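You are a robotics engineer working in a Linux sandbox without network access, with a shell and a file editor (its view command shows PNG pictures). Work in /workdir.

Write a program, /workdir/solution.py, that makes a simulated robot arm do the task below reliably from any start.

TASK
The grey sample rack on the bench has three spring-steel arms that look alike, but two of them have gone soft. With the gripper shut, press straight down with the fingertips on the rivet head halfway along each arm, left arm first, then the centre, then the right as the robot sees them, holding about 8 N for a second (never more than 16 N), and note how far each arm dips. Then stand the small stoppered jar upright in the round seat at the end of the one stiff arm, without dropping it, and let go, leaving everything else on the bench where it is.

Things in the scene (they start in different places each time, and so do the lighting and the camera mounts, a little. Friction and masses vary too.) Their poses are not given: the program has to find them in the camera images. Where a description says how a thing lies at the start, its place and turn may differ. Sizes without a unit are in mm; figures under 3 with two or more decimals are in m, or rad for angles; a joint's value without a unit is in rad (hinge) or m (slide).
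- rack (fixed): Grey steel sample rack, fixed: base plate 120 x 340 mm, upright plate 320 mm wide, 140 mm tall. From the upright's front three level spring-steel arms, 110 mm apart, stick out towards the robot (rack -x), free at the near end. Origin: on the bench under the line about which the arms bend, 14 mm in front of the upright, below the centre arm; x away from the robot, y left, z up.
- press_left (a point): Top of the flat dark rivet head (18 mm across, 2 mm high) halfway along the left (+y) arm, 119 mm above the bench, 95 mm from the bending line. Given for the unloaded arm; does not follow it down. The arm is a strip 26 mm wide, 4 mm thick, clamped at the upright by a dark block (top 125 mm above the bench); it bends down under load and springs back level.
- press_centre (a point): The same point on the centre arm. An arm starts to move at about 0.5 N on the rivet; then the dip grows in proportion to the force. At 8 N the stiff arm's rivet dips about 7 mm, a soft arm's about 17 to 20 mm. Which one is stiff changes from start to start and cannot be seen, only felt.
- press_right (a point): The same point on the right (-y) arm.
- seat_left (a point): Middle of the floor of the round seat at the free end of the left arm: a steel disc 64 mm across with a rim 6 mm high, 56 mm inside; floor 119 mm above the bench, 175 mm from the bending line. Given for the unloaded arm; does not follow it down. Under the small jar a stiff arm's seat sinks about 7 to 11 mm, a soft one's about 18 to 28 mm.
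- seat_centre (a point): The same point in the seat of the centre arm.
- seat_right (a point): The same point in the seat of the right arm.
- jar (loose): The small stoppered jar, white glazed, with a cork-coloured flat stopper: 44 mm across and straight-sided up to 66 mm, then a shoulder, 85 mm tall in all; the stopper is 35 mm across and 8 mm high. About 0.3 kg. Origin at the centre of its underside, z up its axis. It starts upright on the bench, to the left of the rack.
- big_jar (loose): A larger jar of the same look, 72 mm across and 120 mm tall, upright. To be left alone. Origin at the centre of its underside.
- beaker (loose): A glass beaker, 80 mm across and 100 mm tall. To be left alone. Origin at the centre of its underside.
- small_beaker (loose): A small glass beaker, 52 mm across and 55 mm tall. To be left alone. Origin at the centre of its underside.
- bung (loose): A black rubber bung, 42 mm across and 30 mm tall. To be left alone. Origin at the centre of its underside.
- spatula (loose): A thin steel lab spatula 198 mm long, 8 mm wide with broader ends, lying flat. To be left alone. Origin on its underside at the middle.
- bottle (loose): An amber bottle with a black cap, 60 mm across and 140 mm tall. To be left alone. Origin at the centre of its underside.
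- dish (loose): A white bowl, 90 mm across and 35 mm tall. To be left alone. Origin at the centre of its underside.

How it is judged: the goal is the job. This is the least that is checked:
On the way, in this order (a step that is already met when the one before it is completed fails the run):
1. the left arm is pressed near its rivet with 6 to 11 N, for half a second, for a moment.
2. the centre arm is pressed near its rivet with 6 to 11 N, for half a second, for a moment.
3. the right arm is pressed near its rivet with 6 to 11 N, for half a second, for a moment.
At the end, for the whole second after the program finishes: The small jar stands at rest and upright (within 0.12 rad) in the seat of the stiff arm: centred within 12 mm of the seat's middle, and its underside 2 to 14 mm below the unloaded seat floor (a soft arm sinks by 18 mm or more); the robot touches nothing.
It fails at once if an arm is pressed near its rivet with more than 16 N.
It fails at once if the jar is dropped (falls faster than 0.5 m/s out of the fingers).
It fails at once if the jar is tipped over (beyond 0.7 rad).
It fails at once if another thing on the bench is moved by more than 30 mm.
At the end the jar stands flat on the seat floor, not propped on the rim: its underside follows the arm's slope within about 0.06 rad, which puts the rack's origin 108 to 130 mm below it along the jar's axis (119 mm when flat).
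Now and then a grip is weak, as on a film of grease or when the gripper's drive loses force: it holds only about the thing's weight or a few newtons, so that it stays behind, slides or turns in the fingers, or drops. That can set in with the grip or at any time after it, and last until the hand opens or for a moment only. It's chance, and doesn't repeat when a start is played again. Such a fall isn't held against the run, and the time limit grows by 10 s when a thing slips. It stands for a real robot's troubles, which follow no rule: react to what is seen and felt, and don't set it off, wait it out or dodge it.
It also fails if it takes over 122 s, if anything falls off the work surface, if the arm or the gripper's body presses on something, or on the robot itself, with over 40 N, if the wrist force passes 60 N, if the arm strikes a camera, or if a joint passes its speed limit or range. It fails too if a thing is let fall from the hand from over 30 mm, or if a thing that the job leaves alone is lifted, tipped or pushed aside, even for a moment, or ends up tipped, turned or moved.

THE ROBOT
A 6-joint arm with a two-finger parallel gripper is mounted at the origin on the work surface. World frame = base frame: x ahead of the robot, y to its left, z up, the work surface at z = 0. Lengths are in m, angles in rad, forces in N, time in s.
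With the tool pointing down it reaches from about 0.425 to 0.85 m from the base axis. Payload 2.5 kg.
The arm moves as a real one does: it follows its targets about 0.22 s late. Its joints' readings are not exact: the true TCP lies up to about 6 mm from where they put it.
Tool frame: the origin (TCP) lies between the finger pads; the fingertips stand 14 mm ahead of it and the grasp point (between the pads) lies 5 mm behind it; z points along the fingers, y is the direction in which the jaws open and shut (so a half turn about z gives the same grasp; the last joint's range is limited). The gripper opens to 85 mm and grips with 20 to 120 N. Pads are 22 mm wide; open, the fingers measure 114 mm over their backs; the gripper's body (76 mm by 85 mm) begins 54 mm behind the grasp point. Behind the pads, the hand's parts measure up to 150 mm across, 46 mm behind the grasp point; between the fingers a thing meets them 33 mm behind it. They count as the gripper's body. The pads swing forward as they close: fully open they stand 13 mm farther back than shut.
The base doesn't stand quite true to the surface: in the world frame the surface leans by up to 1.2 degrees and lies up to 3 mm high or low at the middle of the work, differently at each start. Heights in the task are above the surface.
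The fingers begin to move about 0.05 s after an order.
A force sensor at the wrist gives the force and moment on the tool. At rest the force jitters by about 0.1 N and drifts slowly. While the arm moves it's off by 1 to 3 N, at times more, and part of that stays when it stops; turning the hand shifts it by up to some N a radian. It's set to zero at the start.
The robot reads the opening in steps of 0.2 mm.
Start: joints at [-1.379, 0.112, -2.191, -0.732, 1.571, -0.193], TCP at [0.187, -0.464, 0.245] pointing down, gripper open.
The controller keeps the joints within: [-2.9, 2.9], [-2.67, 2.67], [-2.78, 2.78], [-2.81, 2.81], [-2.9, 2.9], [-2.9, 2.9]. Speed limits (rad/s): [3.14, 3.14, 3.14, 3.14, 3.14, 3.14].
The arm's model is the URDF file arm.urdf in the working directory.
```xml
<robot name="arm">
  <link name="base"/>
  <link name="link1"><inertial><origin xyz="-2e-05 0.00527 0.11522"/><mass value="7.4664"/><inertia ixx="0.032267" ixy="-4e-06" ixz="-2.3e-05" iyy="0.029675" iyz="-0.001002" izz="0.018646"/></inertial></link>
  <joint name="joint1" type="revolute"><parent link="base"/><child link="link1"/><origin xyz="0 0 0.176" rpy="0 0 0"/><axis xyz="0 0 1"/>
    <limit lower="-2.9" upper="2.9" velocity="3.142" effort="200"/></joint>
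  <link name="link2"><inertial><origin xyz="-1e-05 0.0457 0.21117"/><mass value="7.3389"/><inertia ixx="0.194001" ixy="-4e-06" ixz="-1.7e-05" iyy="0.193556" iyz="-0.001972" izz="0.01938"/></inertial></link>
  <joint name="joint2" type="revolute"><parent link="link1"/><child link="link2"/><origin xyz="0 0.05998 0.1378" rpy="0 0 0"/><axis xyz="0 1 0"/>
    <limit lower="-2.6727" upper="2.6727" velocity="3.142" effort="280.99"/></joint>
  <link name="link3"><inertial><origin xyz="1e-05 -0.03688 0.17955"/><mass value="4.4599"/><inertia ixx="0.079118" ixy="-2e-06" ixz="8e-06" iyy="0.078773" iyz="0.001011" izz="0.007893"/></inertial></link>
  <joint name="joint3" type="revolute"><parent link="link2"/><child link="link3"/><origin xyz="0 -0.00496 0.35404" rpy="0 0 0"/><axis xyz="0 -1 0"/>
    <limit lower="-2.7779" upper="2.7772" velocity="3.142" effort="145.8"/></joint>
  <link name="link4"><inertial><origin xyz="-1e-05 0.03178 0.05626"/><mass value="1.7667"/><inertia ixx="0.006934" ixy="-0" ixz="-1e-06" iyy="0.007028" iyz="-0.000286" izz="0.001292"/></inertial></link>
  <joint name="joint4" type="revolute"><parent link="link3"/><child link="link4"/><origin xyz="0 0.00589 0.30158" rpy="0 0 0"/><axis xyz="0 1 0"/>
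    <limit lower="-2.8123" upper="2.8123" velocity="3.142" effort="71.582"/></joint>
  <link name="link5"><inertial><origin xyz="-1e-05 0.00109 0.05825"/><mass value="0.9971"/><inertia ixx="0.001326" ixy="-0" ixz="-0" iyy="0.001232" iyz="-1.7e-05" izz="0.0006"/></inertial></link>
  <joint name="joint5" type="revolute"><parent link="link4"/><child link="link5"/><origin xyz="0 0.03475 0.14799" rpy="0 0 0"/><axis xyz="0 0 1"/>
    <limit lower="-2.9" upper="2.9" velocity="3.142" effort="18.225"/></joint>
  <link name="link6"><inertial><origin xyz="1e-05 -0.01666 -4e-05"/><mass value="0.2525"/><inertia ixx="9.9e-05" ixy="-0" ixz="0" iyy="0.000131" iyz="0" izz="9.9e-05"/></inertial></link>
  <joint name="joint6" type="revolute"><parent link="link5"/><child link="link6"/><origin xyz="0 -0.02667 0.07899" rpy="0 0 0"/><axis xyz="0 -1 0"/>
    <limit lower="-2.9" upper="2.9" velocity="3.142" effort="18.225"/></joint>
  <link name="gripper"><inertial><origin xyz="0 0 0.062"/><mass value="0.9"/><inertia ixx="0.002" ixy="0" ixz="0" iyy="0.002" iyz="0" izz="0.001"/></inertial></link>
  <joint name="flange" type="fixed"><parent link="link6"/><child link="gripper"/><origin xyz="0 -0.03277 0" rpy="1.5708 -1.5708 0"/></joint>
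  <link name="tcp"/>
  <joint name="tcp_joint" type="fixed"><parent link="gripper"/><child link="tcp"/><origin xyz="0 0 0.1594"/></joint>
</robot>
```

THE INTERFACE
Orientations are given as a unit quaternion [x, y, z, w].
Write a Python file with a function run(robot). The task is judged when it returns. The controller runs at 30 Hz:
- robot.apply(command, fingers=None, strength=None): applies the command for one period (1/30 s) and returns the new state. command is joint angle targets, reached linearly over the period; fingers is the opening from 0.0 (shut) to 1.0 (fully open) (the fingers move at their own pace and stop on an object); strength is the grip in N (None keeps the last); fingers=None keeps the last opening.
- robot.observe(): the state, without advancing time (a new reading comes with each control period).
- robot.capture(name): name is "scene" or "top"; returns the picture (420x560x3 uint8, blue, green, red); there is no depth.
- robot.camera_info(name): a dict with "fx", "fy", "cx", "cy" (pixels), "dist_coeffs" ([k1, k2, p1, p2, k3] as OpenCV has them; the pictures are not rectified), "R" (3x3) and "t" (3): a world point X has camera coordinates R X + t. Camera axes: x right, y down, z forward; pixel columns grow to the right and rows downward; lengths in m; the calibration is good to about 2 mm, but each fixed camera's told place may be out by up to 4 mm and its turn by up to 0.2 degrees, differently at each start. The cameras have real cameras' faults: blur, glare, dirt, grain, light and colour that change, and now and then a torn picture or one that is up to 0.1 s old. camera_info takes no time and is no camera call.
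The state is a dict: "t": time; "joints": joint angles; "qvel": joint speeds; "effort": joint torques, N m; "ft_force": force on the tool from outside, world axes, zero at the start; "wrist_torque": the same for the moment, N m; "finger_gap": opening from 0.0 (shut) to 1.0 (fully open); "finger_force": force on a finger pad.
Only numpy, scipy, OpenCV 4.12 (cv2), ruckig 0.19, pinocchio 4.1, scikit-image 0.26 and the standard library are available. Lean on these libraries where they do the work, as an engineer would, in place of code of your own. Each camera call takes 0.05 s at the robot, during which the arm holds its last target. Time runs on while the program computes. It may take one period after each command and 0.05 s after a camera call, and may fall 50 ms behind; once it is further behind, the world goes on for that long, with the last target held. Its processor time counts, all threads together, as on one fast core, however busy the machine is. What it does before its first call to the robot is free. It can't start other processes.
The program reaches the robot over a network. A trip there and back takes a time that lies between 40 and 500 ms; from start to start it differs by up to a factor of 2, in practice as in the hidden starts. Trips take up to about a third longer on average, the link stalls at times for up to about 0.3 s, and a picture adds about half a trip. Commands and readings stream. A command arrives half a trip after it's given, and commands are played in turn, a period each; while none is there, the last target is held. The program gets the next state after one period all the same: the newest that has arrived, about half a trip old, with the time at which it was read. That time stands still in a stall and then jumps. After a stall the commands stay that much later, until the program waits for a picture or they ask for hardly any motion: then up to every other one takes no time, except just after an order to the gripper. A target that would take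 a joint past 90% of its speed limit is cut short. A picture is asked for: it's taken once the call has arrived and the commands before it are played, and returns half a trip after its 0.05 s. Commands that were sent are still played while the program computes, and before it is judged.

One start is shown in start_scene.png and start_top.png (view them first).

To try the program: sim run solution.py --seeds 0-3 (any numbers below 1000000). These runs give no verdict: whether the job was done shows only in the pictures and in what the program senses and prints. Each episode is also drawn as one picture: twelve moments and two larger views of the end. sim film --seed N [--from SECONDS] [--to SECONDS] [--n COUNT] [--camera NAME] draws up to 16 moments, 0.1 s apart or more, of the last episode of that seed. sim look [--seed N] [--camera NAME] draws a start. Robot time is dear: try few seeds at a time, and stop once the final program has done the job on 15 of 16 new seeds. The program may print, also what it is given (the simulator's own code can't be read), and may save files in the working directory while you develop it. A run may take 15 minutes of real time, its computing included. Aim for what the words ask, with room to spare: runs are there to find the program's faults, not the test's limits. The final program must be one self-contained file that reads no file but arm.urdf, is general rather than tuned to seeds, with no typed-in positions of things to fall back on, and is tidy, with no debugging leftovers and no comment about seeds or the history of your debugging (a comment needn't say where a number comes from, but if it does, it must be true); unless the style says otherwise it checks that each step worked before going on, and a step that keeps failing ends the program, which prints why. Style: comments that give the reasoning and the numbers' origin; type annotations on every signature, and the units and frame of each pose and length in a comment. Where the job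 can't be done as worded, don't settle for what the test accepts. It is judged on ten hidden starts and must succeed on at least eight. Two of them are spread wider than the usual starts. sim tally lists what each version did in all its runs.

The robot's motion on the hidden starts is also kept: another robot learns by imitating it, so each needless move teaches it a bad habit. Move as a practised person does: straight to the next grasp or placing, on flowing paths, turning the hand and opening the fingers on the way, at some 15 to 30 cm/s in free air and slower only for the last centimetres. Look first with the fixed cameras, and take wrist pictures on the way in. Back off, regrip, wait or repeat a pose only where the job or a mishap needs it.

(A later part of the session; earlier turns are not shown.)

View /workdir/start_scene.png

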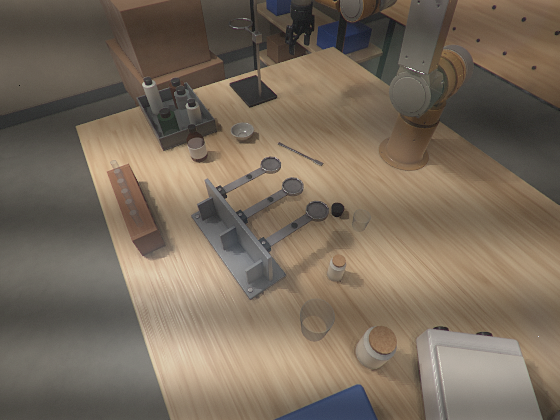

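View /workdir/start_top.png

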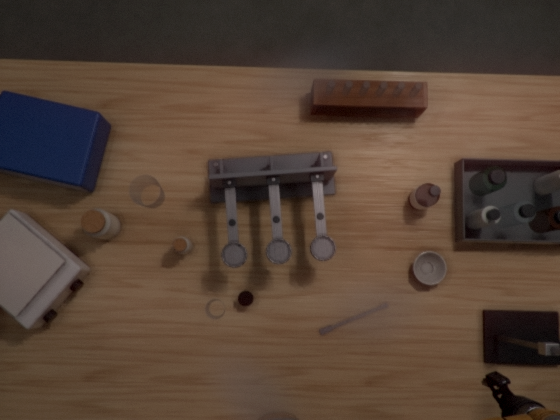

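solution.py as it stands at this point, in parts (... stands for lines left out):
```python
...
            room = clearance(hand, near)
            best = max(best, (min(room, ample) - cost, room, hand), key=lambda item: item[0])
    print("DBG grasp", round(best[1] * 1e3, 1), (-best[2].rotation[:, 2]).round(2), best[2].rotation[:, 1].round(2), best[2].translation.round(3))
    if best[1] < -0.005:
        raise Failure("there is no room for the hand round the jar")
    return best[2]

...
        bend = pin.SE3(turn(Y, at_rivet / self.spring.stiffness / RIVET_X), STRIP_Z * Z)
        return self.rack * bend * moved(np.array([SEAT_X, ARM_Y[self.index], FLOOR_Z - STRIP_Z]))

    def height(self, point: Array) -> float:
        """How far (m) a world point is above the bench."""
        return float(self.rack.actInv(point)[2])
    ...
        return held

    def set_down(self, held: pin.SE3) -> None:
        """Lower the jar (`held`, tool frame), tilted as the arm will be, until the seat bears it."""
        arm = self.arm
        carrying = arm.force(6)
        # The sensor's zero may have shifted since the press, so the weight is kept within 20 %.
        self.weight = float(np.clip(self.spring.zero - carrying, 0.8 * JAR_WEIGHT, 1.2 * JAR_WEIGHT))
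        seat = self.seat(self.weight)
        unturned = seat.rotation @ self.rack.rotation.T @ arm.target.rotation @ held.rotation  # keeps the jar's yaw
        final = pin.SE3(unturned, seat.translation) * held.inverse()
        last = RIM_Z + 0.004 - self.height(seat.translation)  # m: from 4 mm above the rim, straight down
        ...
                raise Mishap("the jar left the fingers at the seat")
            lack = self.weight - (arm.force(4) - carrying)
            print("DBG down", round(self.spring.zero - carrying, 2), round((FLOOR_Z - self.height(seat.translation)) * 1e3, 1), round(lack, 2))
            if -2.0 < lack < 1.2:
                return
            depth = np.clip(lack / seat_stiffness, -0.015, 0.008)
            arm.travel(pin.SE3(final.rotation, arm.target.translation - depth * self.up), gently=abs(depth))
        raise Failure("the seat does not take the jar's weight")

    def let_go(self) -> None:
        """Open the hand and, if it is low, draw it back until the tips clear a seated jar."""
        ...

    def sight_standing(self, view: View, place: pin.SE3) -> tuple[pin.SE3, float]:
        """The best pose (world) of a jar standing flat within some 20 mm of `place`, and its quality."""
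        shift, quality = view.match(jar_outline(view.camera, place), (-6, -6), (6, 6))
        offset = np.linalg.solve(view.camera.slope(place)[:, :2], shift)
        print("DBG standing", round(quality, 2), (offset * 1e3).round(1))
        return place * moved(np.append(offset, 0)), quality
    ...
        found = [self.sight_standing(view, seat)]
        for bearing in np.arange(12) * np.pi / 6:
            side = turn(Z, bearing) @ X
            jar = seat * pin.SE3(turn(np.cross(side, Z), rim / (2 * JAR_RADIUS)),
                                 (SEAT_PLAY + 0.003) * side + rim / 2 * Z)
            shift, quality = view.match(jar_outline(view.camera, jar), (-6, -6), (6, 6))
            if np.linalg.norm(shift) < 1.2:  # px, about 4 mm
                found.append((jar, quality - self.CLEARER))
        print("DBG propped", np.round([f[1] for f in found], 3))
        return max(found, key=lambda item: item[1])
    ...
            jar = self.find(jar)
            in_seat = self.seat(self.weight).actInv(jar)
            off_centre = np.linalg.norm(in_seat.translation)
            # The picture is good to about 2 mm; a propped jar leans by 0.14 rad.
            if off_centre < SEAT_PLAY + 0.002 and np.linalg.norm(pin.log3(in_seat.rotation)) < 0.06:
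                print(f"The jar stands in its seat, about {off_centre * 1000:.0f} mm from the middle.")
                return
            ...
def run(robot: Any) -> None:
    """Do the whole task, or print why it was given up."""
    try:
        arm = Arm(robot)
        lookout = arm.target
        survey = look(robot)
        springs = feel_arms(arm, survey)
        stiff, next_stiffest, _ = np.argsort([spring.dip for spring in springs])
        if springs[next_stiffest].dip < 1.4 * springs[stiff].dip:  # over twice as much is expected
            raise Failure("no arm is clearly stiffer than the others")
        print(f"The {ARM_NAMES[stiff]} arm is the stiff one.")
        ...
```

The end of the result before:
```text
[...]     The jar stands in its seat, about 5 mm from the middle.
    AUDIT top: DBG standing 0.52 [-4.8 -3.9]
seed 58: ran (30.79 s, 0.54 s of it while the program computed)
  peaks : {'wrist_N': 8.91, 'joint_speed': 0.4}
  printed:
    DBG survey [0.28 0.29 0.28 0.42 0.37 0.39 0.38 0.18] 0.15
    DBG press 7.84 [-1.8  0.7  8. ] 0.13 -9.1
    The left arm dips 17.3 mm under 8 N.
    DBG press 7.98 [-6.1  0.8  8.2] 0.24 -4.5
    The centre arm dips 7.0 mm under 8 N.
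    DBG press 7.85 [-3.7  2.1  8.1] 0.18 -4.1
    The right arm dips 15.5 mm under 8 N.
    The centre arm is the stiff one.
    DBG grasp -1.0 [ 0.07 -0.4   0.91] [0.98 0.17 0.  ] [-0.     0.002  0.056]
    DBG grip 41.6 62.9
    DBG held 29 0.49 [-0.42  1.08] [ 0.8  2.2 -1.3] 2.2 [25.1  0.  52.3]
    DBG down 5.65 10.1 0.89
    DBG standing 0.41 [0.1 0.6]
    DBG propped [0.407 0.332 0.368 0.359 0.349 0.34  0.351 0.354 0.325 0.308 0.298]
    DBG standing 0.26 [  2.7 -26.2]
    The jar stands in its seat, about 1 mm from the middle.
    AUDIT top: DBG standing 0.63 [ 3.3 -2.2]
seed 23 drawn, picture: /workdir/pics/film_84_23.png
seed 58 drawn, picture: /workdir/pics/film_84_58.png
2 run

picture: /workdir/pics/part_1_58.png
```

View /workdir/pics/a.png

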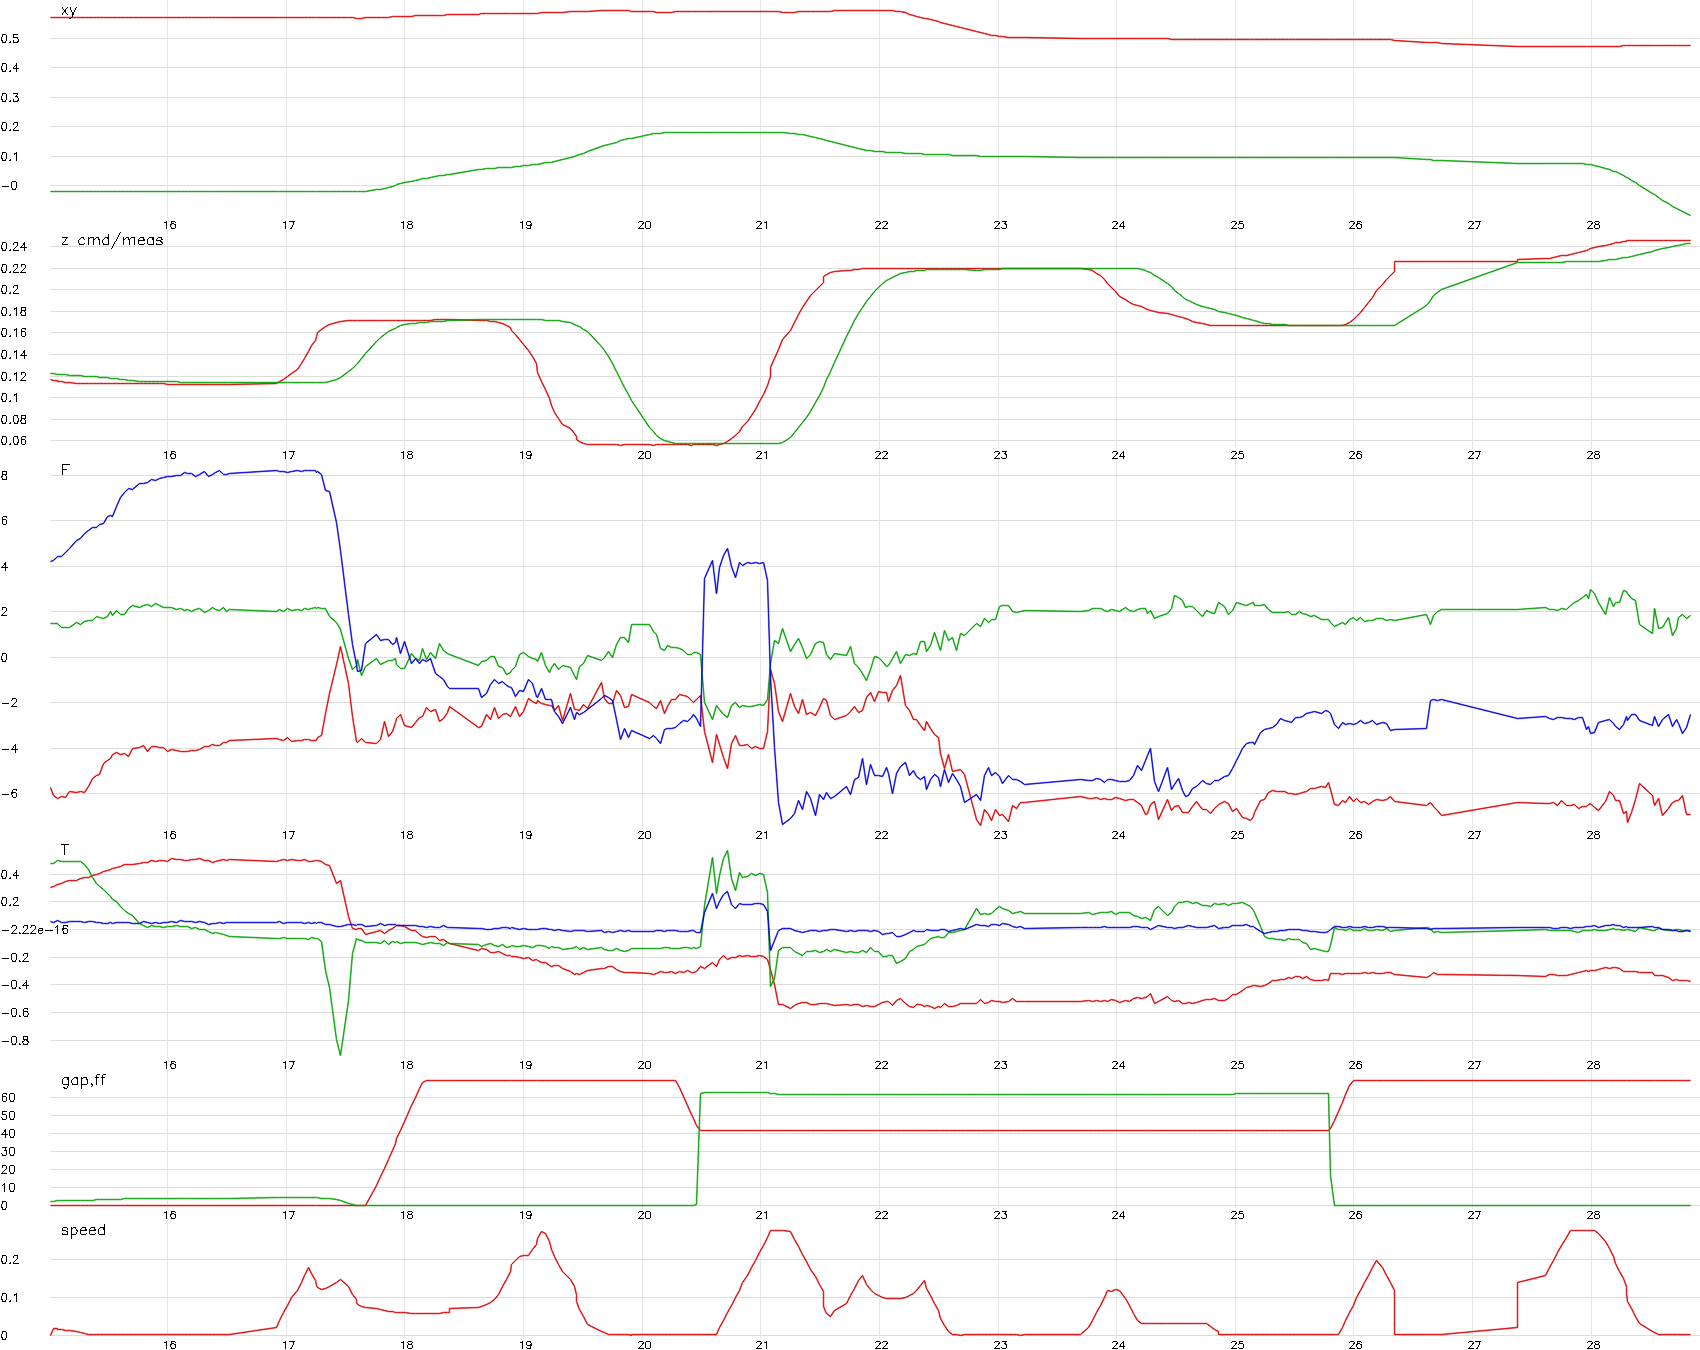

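```bash
cd /workdir; python - <<'E'
import re
s=open('solution.py').read()
def rep(a,b):
    global s
    assert s.count(a)==1,a
    s=s.replace(a,b)
s=''.join(l for l in s.splitlines(True) if 'DBG' not in l)
rep('''    if best[1] < -0.005:
''','''    if best[1] < -0.003:  # the boxes are a few mm larger than the rounded parts inside them
''')
rep('''        # The sensor's zero may have shifted since the press, so the weight is kept within 20 %.
        self.weight = float(np.clip(self.spring.zero - carrying, 0.8 * JAR_WEIGHT, 1.2 * JAR_WEIGHT))
        seat = self.seat(self.weight)
''','''        self.weigh(self.spring.zero - carrying)
        seat = self.seat(self.weight + 0.4)  # N extra, so that small errors leave it seated, not hanging
''')
rep('''            if -2.0 < lack < 1.2:
                return
''','''            if -2.0 < lack < 1.2:
                self.open()
                arm.hold(2 * PERIOD)
                self.weigh(arm.force(3) - carrying)  # closer, as the hand has hardly moved in between
                return
''')
rep('''tilted as the arm will be, until the seat bears it."""''','''tilted as the arm will be, and release it once it is borne."""''')
rep('''    def height(self''','''    def weigh(self, weight: float) -> None:
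        """Note the jar's `weight` (N), unless it is so far off that the sensor's zero must have shifted."""
        if abs(weight - JAR_WEIGHT) < 0.3 * JAR_WEIGHT:
            self.weight = weight

    def height(self''')
rep('''        shift, quality = view.match(jar_outline(view.camera, place), (-6, -6), (6, 6))
        offset''','''        outline = past_hand(jar_outline(view.camera, place), view.camera, self.arm.target)
        if outline.changes.any(1).sum() < 6:  # the hand hides the cork
            return place, 0.0
        shift, quality = view.match(outline, (-6, -6), (6, 6))
        offset''')
rep('''            jar = seat * pin.SE3(turn(np.cross(side, Z), rim / (2 * JAR_RADIUS)),
                                 (SEAT_PLAY + 0.003) * side + rim / 2 * Z)
            shift, quality = view.match(jar_outline(view.camera, jar), (-6, -6), (6, 6))
            if np.linalg.norm(shift) < 1.2:  # px, about 4 mm
''','''            propped = pin.SE3(turn(np.cross(side, Z), rim / (2 * JAR_RADIUS)), SEAT_PLAY * side + rim / 2 * Z)
            jar, quality = self.sight_standing(view, seat * propped)
            if seat.actInv(jar.translation) @ side > SEAT_PLAY - 0.002:  # far enough out to be on the rim
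''')
rep('''            # The picture is good to about 2 mm; a propped jar leans by 0.14 rad.
            if off_centre < SEAT_PLAY + 0.002''','''            # The picture is good to some 4 mm; a propped jar leans by 0.14 rad.
            if off_centre < SEAT_PLAY + 0.004''')
rep('''        arm = Arm(robot)
        lookout = arm.target
        survey = look(robot)
''','''        survey = look(robot)
        arm = Arm(robot)
        lookout = arm.target
''')
open('solution.py','w').write(s)
E
cat -n solution.py; awk 'length>120{print FILENAME": "FNR}' solution.py
```

```text
     1	"""Feel which of the rack's three spring arms is stiff, and stand the small jar in its seat.
     2	
     3	1. Both fixed cameras find the rack and the jar.
     4	2. The shut fingers press each rivet with 8 N. The dip tells stiff from soft, and the height of
     5	   first touch ties the pictures to the arm's own joint readings.
     6	3. The jar is picked up and carried above the stiff arm's seat. It has only 6 mm of play there,
     7	   less than the cameras' and the arm's errors together, so one picture of the held jar above
     8	   the seat aims the last centimetres.
     9	4. A last picture checks the result. After a slip the jar is found again and picked up anew.
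    10	
    11	Units: m, rad, s, N, and px in pictures. Poses are pin.SE3, mapping from their own frame to:
    12	  world  the base frame, as the arm's joint readings give it (the default);
    13	  rack   origin on the bench under the bending line, x away from the robot, y left, z up;
    14	  tool   origin at the TCP, z along the fingers, y the way the jaws shut;
    15	  jar    origin at the centre of its underside, z up its axis.
    16	Sizes of things and of the gripper come from the task description unless a comment says otherwise.
    17	"""
    18	
    19	from collections.abc import Callable, Sequence
    20	from dataclasses import dataclass
    21	from typing import Any
    22	
    23	import cv2
    24	import numpy as np
    25	import pinocchio as pin
    26	from scipy.optimize import least_squares
    27	
    28	cv2.setNumThreads(1)  # all threads' time is charged, so more of them gain nothing
    29	
    30	Array = np.ndarray
    31	X, Y, Z = np.eye(3)
    32	HALF_TURN = pin.SE3(np.diag([-1.0, -1.0, 1.0]), np.zeros(3))  # about z
    33	PERIOD = 1 / 30  # s, one command
    34	CAMERAS = ("top", "scene")
    35	WITHIN_REACH = ((0.2, -0.5), (0.85, 0.65))  # m, world: (x, y) corners of the bench that is searched
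    36	
    37	# The rack (m, rack frame).
    38	ARM_NAMES = ("left", "centre", "right")
    39	ARM_Y = (0.11, 0.0, -0.11)
    40	RIVET_X, SEAT_X = -0.095, -0.175
    41	ARM_MIDDLE_X = (RIVET_X + SEAT_X) / 2  # the point that stands for an arm in a picture
    42	FLOOR_Z = 0.119  # top of a rivet and floor of a seat, unloaded
    43	STRIP_Z = FLOOR_Z - 0.004  # middle of the 4 mm strip under the 2 mm rivet head
    44	RIM_Z = FLOOR_Z + 0.006
    45	RIVET_RADIUS, SEAT_RADIUS, STRIP_HALF_WIDTH = 0.009, 0.032, 0.013
    46	SEAT_PLAY = 0.006  # (56 mm inside the rim - 44 mm of jar) / 2
    47	
    48	# The springs, at the rivet.
    49	PRESS_FORCE = 8.0  # N
    50	PRELOAD = 0.5  # N, before an arm starts to move
    51	STIFFEST, SOFTEST = 1150.0, 330.0  # N/m, a little beyond 7.5 N over 7 mm and over 20 mm
    52	
    53	# The jar (m, jar frame).
    54	JAR_RADIUS, JAR_SIDE_Z, JAR_TOP_Z = 0.022, 0.066, 0.085
    55	CORK_RADIUS, CORK_BOTTOM_Z = 0.0175, 0.077
    56	JAR_WEIGHT = 2.9  # N
    57	
    58	# The hand.
    59	TIP = 0.014  # m, fingertips ahead of the TCP
    60	STROKE = 0.085  # m, full opening
    61	OPENING = 0.070  # m: 13 mm of room on each side of the jar, twice the aiming error
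    62	GRIP = 60.0  # N, half the gripper's range and 20 times the jar's weight
    63	GRASP_BEHIND = 0.005  # m, grasp point behind the TCP
    64	GRASP_Z = 0.059  # m, grasp point above the jar's underside: the palm, 33 mm up, clears the cork by 7 mm
    65	# m/N: an upward load makes the servos yield upwards, and outwards from the base (from trial presses).
    66	GIVE_UP, GIVE_OUT = 0.00019, 0.00017
    67	# m, rack frame: the carried jar's underside. It clears the upright (140 mm), and the rims even if
    68	# the jar slides until it hangs by its stopper.
    69	CARRY_Z = RIM_Z + 0.038
    70	
    71	# Least match quality of a sighting. In trial pictures an arm gave 0.21 or more, the jar 0.31 or more.
    72	ARM_CLEAR, JAR_CLEAR = 0.15, 0.27
    73	ATTEMPTS = 4  # at picking and placing: at about 15 s each they fit in the time limit
    74	
    75	
    76	class Failure(Exception):
    77	    """A step failed for good; the message says why."""
    78	
    79	
    80	def turn(axis: Array, angle: float) -> Array:
    81	    """Rotation matrix of `angle` (rad) about the unit vector `axis`."""
    82	    return pin.exp3(axis * angle)
    83	
    84	
    85	def moved(offset: Array) -> pin.SE3:
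    86	    """A pure translation by `offset` (m)."""
    87	    return pin.SE3(np.eye(3), offset)
    88	
    89	
    90	def at(frame: pin.SE3, x: float, y: float, z: float) -> Array:
    91	    """World position (m) of the point (x, y, z) (m) of `frame`."""
    92	    return frame.act(np.array([x, y, z]))
    93	
    94	
    95	def hand_down(frame: pin.SE3, yaw: float = 0.0) -> Array:
    96	    """Tool rotation (world) pointing down `frame`'s z, the jaws `yaw` (rad) from its x axis."""
    97	    return frame.rotation @ turn(Z, yaw) @ np.column_stack([-Y, -X, -Z])
    98	
    99	
   100	# ---------------------------------------------------------------------------------------- pictures
   101	
   102	
   103	@dataclass
   104	class Camera:
   105	    """A pinhole camera with OpenCV's lens distortion."""
   106	
   107	    pose: pin.SE3  # camera frame to world, m
   108	    focal: Array  # (fx, fy), px
   109	    centre: Array  # (cx, cy), px
   110	    distortion: Array  # k1, k2, p1, p2, k3
   111	
   112	    @staticmethod
   113	    def from_info(info: dict[str, Any]) -> "Camera":
   114	        pose = pin.SE3(np.array(info["R"], float), np.array(info["t"], float)).inverse()
   115	        return Camera(pose, np.array([info["fx"], info["fy"]]), np.array([info["cx"], info["cy"]]),
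   116	                      np.array(info["dist_coeffs"], float))
   117	
   118	    def corrected(self, shift: Array, twist: Array) -> "Camera":
   119	        """This camera shifted (m) and turned (rotation vector, rad), both in world axes."""
   120	        pose = pin.SE3(pin.exp3(twist) @ self.pose.rotation, self.pose.translation + shift)
   121	        return Camera(pose, self.focal, self.centre, self.distortion)
   122	
   123	    def project(self, points: Array) -> Array:
   124	        """Pixels (..., 2) of world points (..., 3) in m.
   125	
   126	        Written out because cv2.projectPoints also builds a Jacobian, too slow for whole grids.
   127	        """
   128	        local = (points - self.pose.translation) @ self.pose.rotation
   129	        x, y = local[..., 0] / local[..., 2], local[..., 1] / local[..., 2]
   130	        k1, k2, p1, p2, k3 = self.distortion
   131	        r2 = x * x + y * y
   132	        radial = 1 + r2 * (k1 + r2 * (k2 + r2 * k3))
   133	        bent = np.stack([x * radial + 2 * p1 * x * y + p2 * (r2 + 2 * x * x),
   134	                         y * radial + 2 * p2 * x * y + p1 * (r2 + 2 * y * y)], -1)
   135	        return bent * self.focal + self.centre
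   136	
   137	    def slope(self, frame: pin.SE3) -> Array:
   138	        """How `frame`'s origin moves in the picture as it moves along its axes: (2, 3), px/m."""
   139	        origin, step = frame.translation, 0.001
   140	        return (self.project(origin + step * frame.rotation.T) - self.project(origin)).T / step
   141	
   142	
   143	@dataclass
   144	class Outline:
   145	    """The edges that a thing should show in a picture, as short strokes."""
   146	
   147	    strokes: Array  # (stroke, point, 3), world, m
   148	    changes: Array  # (stroke, 3): unit change of a View's tones inwards across it; zero if unknown
   149	
   150	    @staticmethod
   151	    def of(frame: pin.SE3, known: Sequence[tuple[Array, Sequence[float]]], unknown: Sequence[Array]) -> "Outline":
   152	        """From strokes in `frame` (m), those in `known` anticlockwise and with their change of tone."""
   153	        parts = [*((s, np.array(c) / np.linalg.norm(c)) for s, c in known), *((s, np.zeros(3)) for s in unknown)]
   154	        strokes = np.concatenate([s for s, _ in parts]) @ frame.rotation.T + frame.translation
   155	        return Outline(strokes, np.concatenate([np.tile(c, (len(s), 1)) for s, c in parts]))
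   156	
   157	
   158	class View:
   159	    """A picture as brightness and two colour differences.
   160	
   161	    All three are logarithms, so exposure and colour cast only add constants, which drop out of
   162	    the gradients. Colour is weighted up: it, not brightness, tells jar and steel from wood.
   163	    """
   164	
   165	    def __init__(self, camera: Camera, picture: Array) -> None:
   166	        self.camera = camera
   167	        blue, green, red = cv2.split(np.log(picture.astype(np.float32) + 10))  # 10 tames dark grain
   168	        self.tones = cv2.merge([cv2.GaussianBlur((blue + 2 * green + red) / 4, (0, 0), 0.6),
   169	                                cv2.GaussianBlur(3 * (red - green), (0, 0), 0.9),
   170	                                cv2.GaussianBlur(2 * (green - blue), (0, 0), 0.9)])
   171	        self.gradients = gradients(self.tones)
   172	
   173	    def match(self, outline: Outline, low: Sequence[float], high: Sequence[float]) -> tuple[Array, float]:
   174	        """Slide `outline` onto the picture's edges.
   175	
   176	        Tries shifts from `low` to `high` (px). Returns the best (px) and its quality: how far its
   177	        edge score (0 to 1) stands above that of a typical shift.
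   178	        """
   179	        pixels = self.camera.project(outline.strokes)
   180	        middles, along = (pixels[:, 1:] + pixels[:, :-1]) / 2, np.diff(pixels, axis=1)
   181	        lengths = np.linalg.norm(along, axis=-1, keepdims=True)
   182	        normals = (along[..., ::-1] * [1, -1] / lengths).astype(np.float32)
   183	        weights = lengths.sum((1, 2)) / lengths.sum()
   184	
   185	        def search(start: Array, stop: Array, step: float) -> tuple[Array, Array]:
   186	            axes = [np.arange(a, b + step / 2, step) for a, b in zip(start, stop)]
   187	            shifts = np.stack(np.meshgrid(*axes), -1).reshape(-1, 2)
   188	            where = (middles.reshape(1, -1, 2) + shifts[:, None]).astype(np.float32)
   189	            across = sum(cv2.remap(g, where, None, cv2.INTER_CUBIC).reshape(-1, *middles.shape[:2], 3)
   190	                         * normals[..., i, None] for i, g in enumerate(self.gradients))
   191	            change = across.mean(2)  # grain cancels along a stroke
   192	            edge = np.where(outline.changes.any(1), (change * outline.changes).sum(-1),
   193	                            np.linalg.norm(change, axis=-1))
   194	            scores = edge / (abs(edge) + 0.08) @ weights  # saturating, so no glint outvotes the rest
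   195	            return shifts[scores.argmax()], scores
   196	
   197	        best, coarse = search(np.array(low), np.array(high), 1.0)
   198	        best, _ = search(best - 0.75, best + 0.75, 0.25)
   199	        best, fine = search(best - 0.16, best + 0.16, 0.08)
   200	        return best, float(fine.max() - np.median(coarse))
   201	
   202	
   203	def gradients(image: Array) -> tuple[Array, Array]:
   204	    """Change of `image` per pixel, along its columns' and its rows' index."""
   205	    return cv2.Scharr(image, -1, 1, 0, scale=1 / 32), cv2.Scharr(image, -1, 0, 1, scale=1 / 32)
   206	
   207	
   208	def arc(centre: Array, radius: float, start: float, stop: float, count: int) -> Array:
   209	    """A level arc (m, rad) as `count` strokes of four points."""
   210	    angles = start + (stop - start) * (np.arange(count)[:, None] + np.linspace(0, 1, 4)) / count
   211	    return centre + radius * np.stack([np.cos(angles), np.sin(angles), 0 * angles], -1)
   212	
   213	
   214	def circle(centre: Array, radius: float) -> Array:
   215	    """24 points (m) round a level circle."""
   216	    return arc(centre, radius, 0, 2 * np.pi, 24)[:, 0]
   217	
   218	
   219	def line(start: Array, stop: Array, count: int) -> Array:
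   220	    """A straight edge (m) as `count` strokes of four points."""
   221	    share = (np.arange(count)[:, None] + np.linspace(0, 1, 4)) / count
   222	    return start + (stop - start) * share[..., None]
   223	
   224	
   225	def arm_outline(camera: Camera, rack: pin.SE3, index: int) -> Outline:
   226	    """Edges of one spring arm as `camera` sees it: rivet, seat and strip."""
   227	    y, quarter = ARM_Y[index], np.pi / 2
   228	    eye = rack.actInv(camera.pose.translation) - [SEAT_X, y, 0]
   229	    near = np.arctan2(eye[1], eye[0])
   230	    rivet = arc(np.array([RIVET_X, y, FLOOR_Z - 0.001]), RIVET_RADIUS, 0, 2 * np.pi, 6)
   231	    # A silhouette runs along the top of a thing's far side and the bottom of its near side.
   232	    # The rivet counts twice: it is small, but the cleanest edge.
   233	    strokes = [rivet, rivet,
   234	               arc(np.array([SEAT_X, y, RIM_Z]), SEAT_RADIUS, near + quarter, near + 3 * quarter, 8),
   235	               arc(np.array([SEAT_X, y, STRIP_Z + 0.001]), SEAT_RADIUS, near - quarter, near + quarter, 8)]
   236	    for side in (STRIP_HALF_WIDTH, -STRIP_HALF_WIDTH):
   237	        z = STRIP_Z - 0.002 * np.sign((eye[1] - side) * side)
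   238	        strokes.append(line(np.array([-0.04, y + side, z]), np.array([-0.135, y + side, z]), 3))
   239	    return Outline.of(rack, [], strokes)
   240	
   241	
   242	def jar_outline(camera: Camera, jar: pin.SE3) -> Outline:
   243	    """Edges of the jar (world pose) as `camera` sees it.
   244	
   245	    The body may be lighter or darker than what is behind it. But the cork is always the redder,
   246	    and darker than the white shoulder; asking for that keeps fingers from passing for the jar.
   247	    """
   248	    redder, redder_and_darker = (0, 2, 1), (-2, 2, 1)
   249	    if camera.pose.rotation[2, 2] < -0.95:  # looking straight down, only the cork is distinct
   250	        return Outline.of(jar, [(arc(JAR_TOP_Z * Z, CORK_RADIUS, 0, 2 * np.pi, 10), redder)], [])
   251	    eye, quarter = jar.actInv(camera.pose.translation), np.pi / 2
   252	    near = np.arctan2(eye[1], eye[0])
   253	    side = JAR_RADIUS * np.array([-np.sin(near), np.cos(near), 0])
   254	    back = arc(JAR_TOP_Z * Z, CORK_RADIUS, near + quarter, near + 3 * quarter, 5), redder
   255	    front = arc(CORK_BOTTOM_Z * Z, CORK_RADIUS, near - 1.3, near + 1.3, 5), redder_and_darker
   256	    body = [arc(0.001 * Z, JAR_RADIUS, near - quarter, near + quarter, 6),
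   257	            line(side + 0.003 * Z, side + JAR_SIDE_Z * Z, 4),
   258	            line(-side + 0.003 * Z, -side + JAR_SIDE_Z * Z, 4)]
   259	    return Outline.of(jar, [back, front, front], body)  # the cleanest edge counts twice
   260	
   261	
   262	def rack_points(rack: pin.SE3) -> Array:
   263	    """Points (world, m) on those edges of the rack that a hand or the jar could run into."""
   264	    def edge(start: Sequence[float], stop: Sequence[float]) -> Array:
   265	        return np.linspace(start, stop, int(np.linalg.norm(np.subtract(stop, start)) / 0.01) + 2)
   266	
   267	    parts = [edge((0.014, -0.16, 0.14), (0.014, 0.16, 0.14)), edge((0.02, 0.16, 0.03), (0.02, 0.16, 0.14))]
< truncated lines 268-867 >
... to `level` (m above the bench), and the way's length (m).
   868	
   869	        The last corner is rounded by `blend` (m).
   870	        """
   871	        corner = hand.translation + way_out(-hand.rotation[:, 2], level - self.height(hand.translation))
   872	        top = self.raised(corner, level)
   873	        rest = float(np.linalg.norm(top - corner))
   874	        vias = [(corner, 0.02), (top, blend)] if rest > 0.01 else [(top, blend)]
   875	        return vias, float(np.linalg.norm(corner - hand.translation)) + rest
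   876	
   877	    def reach(self, jar: pin.SE3) -> None:
   878	        """Bring the open hand round the jar (world)."""
   879	        arm = self.arm
   880	        if self.on_bench(jar):
   881	            vessels = search_vessels(self.views, self.rack, jar.translation)
   882	            grasp = jar * plan_grasp(jar, np.concatenate([vessels, rack_points(self.rack)]))
   883	        else:
   884	            grasp = pin.SE3(hand_down(jar, self.seat_yaw), at(jar, 0, 0, GRASP_Z - GRASP_BEHIND))
   885	        grasp = arm.handiest([grasp, grasp * HALF_TURN])
   886	        # The tips cross 20 mm above the tallest things (140 mm), and are in line before the cork.
   887	        level = max(0.16, self.height(at(jar, 0, 0, JAR_TOP_Z)) + 0.01) + TIP
   888	        way_in, descent = self.corners_out(grasp, level, min(0.055, level - self.height(grasp.translation) - 0.045))
   889	        here = arm.target.translation
   890	        climb = max(level - self.height(here), 0.0)
   891	        way_up = [(self.raised(here, level), 0.035)] if climb > 0.01 else []
   892	
   893	        def open_when_clear() -> bool:
   894	            if self.height(arm.target.translation) > level - 0.01:
   895	                arm.opening = OPENING
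   896	            return False
   897	
   898	        arm.travel(grasp, [*way_up, *arm.bow(here, way_in[-1][0]), *way_in[::-1]], turning=(climb, descent),
   899	                   watch=open_when_clear)
   900	        arm.hold(0.2)  # the arm lags its targets by 0.22 s, the fingers by only 0.05 s
   901	
   902	    def grip(self, jar: pin.SE3) -> pin.SE3:
   903	        """Close on the jar (world); returns its pose in the tool frame."""
   904	        arm = self.arm
   905	        for _ in range(3):
   906	            arm.opening = 0.0
   907	            arm.hold(2.0, until=lambda: arm.state["finger_force"] > 0.7 * GRIP or self.lost())
   908	            arm.hold(3 * PERIOD)
   909	            if abs(arm.gap - 2 * JAR_RADIUS) > 0.006:
   910	                raise Mishap(f"the fingers closed to {arm.gap * 1000:.0f} mm, not on the jar's side")
   911	            if arm.state["finger_force"] > 0.5 * GRIP:
   912	                # The jar is round, so its frame may be turned to have x along the jaws.
   913	                axis = arm.target.rotation.T @ jar.rotation[:, 2]
   914	                held = pin.SE3(np.column_stack([-Y, np.cross(Y, axis), axis]), arm.pose.actInv(jar.translation))
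   915	                held.translation[1] = 0.0  # the jaws centre the jar
   916	                return held
   917	            print("The grip is weak; gripping again.")
   918	            self.open()
   919	        raise Failure("the gripper does not grip firmly")
   920	
   921	    def open(self) -> None:
   922	        self.arm.opening = OPENING
   923	        if not self.arm.hold(2.5, until=lambda: self.arm.gap > 2 * JAR_RADIUS + 0.004):
   924	            raise Failure("the gripper does not open")
   925	
   926	    def carry(self, held: pin.SE3) -> None:
   927	        """Lift the jar (`held`, tool frame) and bring it to rest above the seat."""
   928	        arm = self.arm
   929	        over_seat = self.rack * pin.SE3(turn(Z, self.seat_yaw), np.array([SEAT_X, ARM_Y[self.index], CARRY_Z]))
   930	        hover = arm.handiest([over_seat * held.inverse(), over_seat * HALF_TURN * held.inverse()])
   931	        way_up, climb = self.corners_out(arm.target, self.height(hover.translation), 0.04)
   932	        vias = [*way_up, *arm.bow(way_up[-1][0], hover.translation)]
   933	        if arm.travel(hover, vias, turning=(climb, 0.0), watch=self.lost):
   934	            arm.hold(2.0, until=lambda: arm.arrived() or self.lost())
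   935	        if self.lost():
   936	            raise Mishap("the jar left the fingers on the way")
   937	
   938	    def sight_held(self, held: pin.SE3) -> pin.SE3:
   939	        """Correct the jar's pose in the tool frame, `held`, so that it tallies with a picture.
   940	
   941	        Jar and seat are then seen by the same camera in the same spot, so its errors and the
   942	        arm's cancel. One picture cannot tell lower from nearer; the expected spreads settle that.
   943	        """
   944	        camera = self.cameras["scene"]
   945	        outline = past_hand(jar_outline(camera, self.arm.target * held), camera, self.arm.target)
   946	        if len(outline.strokes) < 8:
   947	            print("The leaning hand hides the jar; going by where it was gripped.")
   948	            return held
   949	        # m, along the jaws, across them and upwards. Across the jaws the jar keeps its place when
   950	        # gripped, so only the errors that change between bench and seat are left.
   951	        firm, slid = [0.004, 0.002, 0.0017], [0.004, 0.002, 0.02]
   952	        if outline.changes.any(1).sum() >= 6:  # the cork shows; 11 px down is a slide of 40 mm
   953	            spreads, low, high, least, noise = [firm, slid], (-5, -3), (5, 11), self.seen, [0.3, 0.3]
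   954	        else:  # the body's sides alone say little about height
   955	            spreads, low, high, least, noise = [firm], (-4, -2), (4, 2), ARM_CLEAR, [0.3, 1.5]
   956	
   957	        for _ in range(3):
   958	            view = self.view("scene")
   959	            self.arm.hold(PERIOD)  # for a reading as new as the picture
   960	            if self.lost():
   961	                raise Mishap("the jar left the fingers above the seat")
   962	            jar = self.arm.pose * held
   963	            shift, quality = view.match(past_hand(jar_outline(camera, jar), camera, self.arm.pose), low, high)
   964	            slope = camera.slope(jar)
   965	            for spread in spreads:
   966	                prior = np.diag(np.square(spread))
   967	                gain = np.linalg.solve(slope @ prior @ slope.T + np.diag(np.square(noise)), shift)
   968	                offset = prior @ slope.T @ gain  # jar frame, m
   969	                # Believed if within 3.3 standard deviations; a jar never slides upwards.
   970	                if quality > least and shift @ gain < 11 and offset[2] < 0.004:
   971	                    return held * moved(offset)
   972	        print("The held jar is not clear in the pictures; going by where it was gripped.")
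   973	        return held
   974	
   975	    def set_down(self, held: pin.SE3) -> None:
   976	        """Lower the jar (`held`, tool frame), tilted as the arm will be, and release it once it is borne."""
   977	        arm = self.arm
   978	        carrying = arm.force(6)
   979	        self.weigh(self.spring.zero - carrying)
   980	        seat = self.seat(self.weight + 0.4)  # N extra, so that small errors leave it seated, not hanging
   981	        unturned = seat.rotation @ self.rack.rotation.T @ arm.target.rotation @ held.rotation  # keeps the jar's yaw
   982	        final = pin.SE3(unturned, seat.translation) * held.inverse()
   983	        last = RIM_Z + 0.004 - self.height(seat.translation)  # m: from 4 mm above the rim, straight down
   984	        arm.travel(final, [(final.translation + (last + 0.01) * self.up, 0.01)], gently=last, turning=(0.0, last), watch=self.lost)
   985	        # The seat gives 3 mm to the newton, so going to the predicted depth without waiting for
   986	        # the force is gentle. Within 1.2 N of the weight, letting go moves it by under 4 mm.
   987	        seat_stiffness = self.spring.stiffness * (RIVET_X / SEAT_X) ** 2
   988	        for _ in range(4):
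   989	            arm.hold(2.0, until=arm.arrived)
   990	            arm.hold(3 * PERIOD)
   991	            if self.lost():
   992	                raise Mishap("the jar left the fingers at the seat")
   993	            lack = self.weight - (arm.force(4) - carrying)
   994	            if -2.0 < lack < 1.2:
   995	                self.open()
   996	                arm.hold(2 * PERIOD)
   997	                self.weigh(arm.force(3) - carrying)  # closer, as the hand has hardly moved in between
   998	                return
   999	            depth = np.clip(lack / seat_stiffness, -0.015, 0.008)
  1000	            arm.travel(pin.SE3(final.rotation, arm.target.translation - depth * self.up), gently=abs(depth))
  1001	        raise Failure("the seat does not take the jar's weight")
  1002	
  1003	    def let_go(self) -> None:
  1004	        """Open the hand and, if it is low, draw it back until the tips clear a seated jar."""
  1005	        self.open()
  1006	        clear = FLOOR_Z + JAR_TOP_Z + TIP + 0.01  # m above the bench
  1007	        if self.height(self.arm.target.translation) < clear - 0.02:
  1008	            *vias, (top, _) = self.corners_out(self.arm.target, clear, 0.0)[0]
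  1009	            self.arm.travel(pin.SE3(self.arm.target.rotation, top), vias)
  1010	            self.arm.hold(0.2)  # the arm's lag: a picture is taken as soon as the commands are played
  1011	
  1012	    def sight_standing(self, view: View, place: pin.SE3) -> tuple[pin.SE3, float]:
  1013	        """The best pose (world) of a jar standing flat within some 20 mm of `place`, and its quality."""
  1014	        outline = past_hand(jar_outline(view.camera, place), view.camera, self.arm.target)
  1015	        if outline.changes.any(1).sum() < 6:  # the hand hides the cork
  1016	            return place, 0.0
  1017	        shift, quality = view.match(outline, (-6, -6), (6, 6))
  1018	        offset = np.linalg.solve(view.camera.slope(place)[:, :2], shift)
  1019	        return place * moved(np.append(offset, 0)), quality
  1020	
  1021	    def sight_seated(self, view: View) -> tuple[pin.SE3, float]:
  1022	        """Like sight_standing at the seat, but the jar may also be propped on the rim."""
  1023	        seat, rim = self.seat(self.weight), RIM_Z - FLOOR_Z
  1024	        found = [self.sight_standing(view, seat)]
  1025	        for bearing in np.arange(12) * np.pi / 6:
  1026	            side = turn(Z, bearing) @ X
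  1027	            propped = pin.SE3(turn(np.cross(side, Z), rim / (2 * JAR_RADIUS)), SEAT_PLAY * side + rim / 2 * Z)
  1028	            jar, quality = self.sight_standing(view, seat * propped)
  1029	            if seat.actInv(jar.translation) @ side > SEAT_PLAY - 0.002:  # far enough out to be on the rim
  1030	                found.append((jar, quality - self.CLEARER))
  1031	        return max(found, key=lambda item: item[1])
  1032	
  1033	    def find(self, last: pin.SE3) -> pin.SE3:
  1034	        """Where the jar stands now (world), given where it `last` stood."""
  1035	        view = self.view("scene")
  1036	        found = [self.sight_seated(view)]
  1037	        if self.on_bench(last):
  1038	            found.append(self.sight_standing(view, last))
  1039	        jar, quality = max(found, key=lambda item: item[1])
  1040	        if quality > self.seen:
  1041	            return jar
  1042	
  1043	        print("The jar is not in sight; moving the arm aside to look for it.")
  1044	        self.arm.travel(self.lookout, self.arm.bow(self.arm.target.translation, self.lookout.translation))
  1045	        self.arm.hold(2.0, until=self.arm.arrived)
  1046	        bench = pin.SE3(self.rack.rotation, self.raised(np.zeros(3), 0.0))
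  1047	        for _ in range(2):
  1048	            self.views = [self.view(name) for name in CAMERAS]
  1049	            jar, quality = self.sight_seated(self.views[1])
  1050	            if quality > self.seen:
  1051	                return jar
  1052	            place = pin.SE3(bench.rotation, search_jar(self.views, Plan(bench, *WITHIN_REACH), self.rack))
  1053	            jars, qualities = zip(*(self.sight_standing(view, place) for view in self.views))
  1054	            if min(qualities) > JAR_CLEAR:
  1055	                return pin.SE3(bench.rotation, np.mean([jar.translation for jar in jars], 0))
  1056	        raise Failure("the jar is not standing upright anywhere in sight")
  1057	
  1058	    def run(self, jar: pin.SE3) -> None:
  1059	        """Seat the jar that stands at `jar` (world), trying again after a mishap."""
  1060	        for _ in range(ATTEMPTS):
  1061	            try:
  1062	                self.reach(jar)
  1063	                held = self.grip(jar)
  1064	                self.carry(held)
  1065	                self.set_down(self.sight_held(held))
  1066	            except Mishap as mishap:
  1067	                print(f"Mishap: {mishap}.")
  1068	            self.let_go()
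  1069	            jar = self.find(jar)
  1070	            in_seat = self.seat(self.weight).actInv(jar)
  1071	            off_centre = np.linalg.norm(in_seat.translation)
  1072	            # The picture is good to some 4 mm; a propped jar leans by 0.14 rad.
  1073	            if off_centre < SEAT_PLAY + 0.004 and np.linalg.norm(pin.log3(in_seat.rotation)) < 0.06:
  1074	                print(f"The jar stands in its seat, about {off_centre * 1000:.0f} mm from the middle.")
  1075	                return
  1076	            print("The jar is not flat in its seat.")
  1077	        raise Failure(f"the jar is not seated after {ATTEMPTS} tries")
  1078	
  1079	
  1080	def look(robot: Any) -> Survey:
  1081	    """Find the rack and the jar, with fresh pictures if the first ones do not add up."""
  1082	    for _ in range(4):
  1083	        survey = Survey([View(Camera.from_info(robot.camera_info(name)), robot.capture(name)) for name in CAMERAS])
  1084	        if survey.sound:
  1085	            return survey
  1086	    raise Failure("the rack and the jar were not found in the pictures")
  1087	
  1088	
  1089	def run(robot: Any) -> None:
  1090	    """Do the whole task, or print why it was given up."""
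  1091	    try:
  1092	        survey = look(robot)
  1093	        arm = Arm(robot)
  1094	        lookout = arm.target
  1095	        springs = feel_arms(arm, survey)
  1096	        stiff, next_stiffest, _ = np.argsort([spring.dip for spring in springs])
  1097	        if springs[next_stiffest].dip < 1.4 * springs[stiff].dip:  # over twice as much is expected
  1098	            raise Failure("no arm is clearly stiffer than the others")
  1099	        print(f"The {ARM_NAMES[stiff]} arm is the stiff one.")
  1100	        Placing(arm, survey, int(stiff), springs[stiff], lookout).run(pin.SE3(survey.rack.rotation, survey.jar))
  1101	    except Failure as failure:
  1102	        print(f"Stopped: {failure}.")
solution.py: 648
solution.py: 984
```

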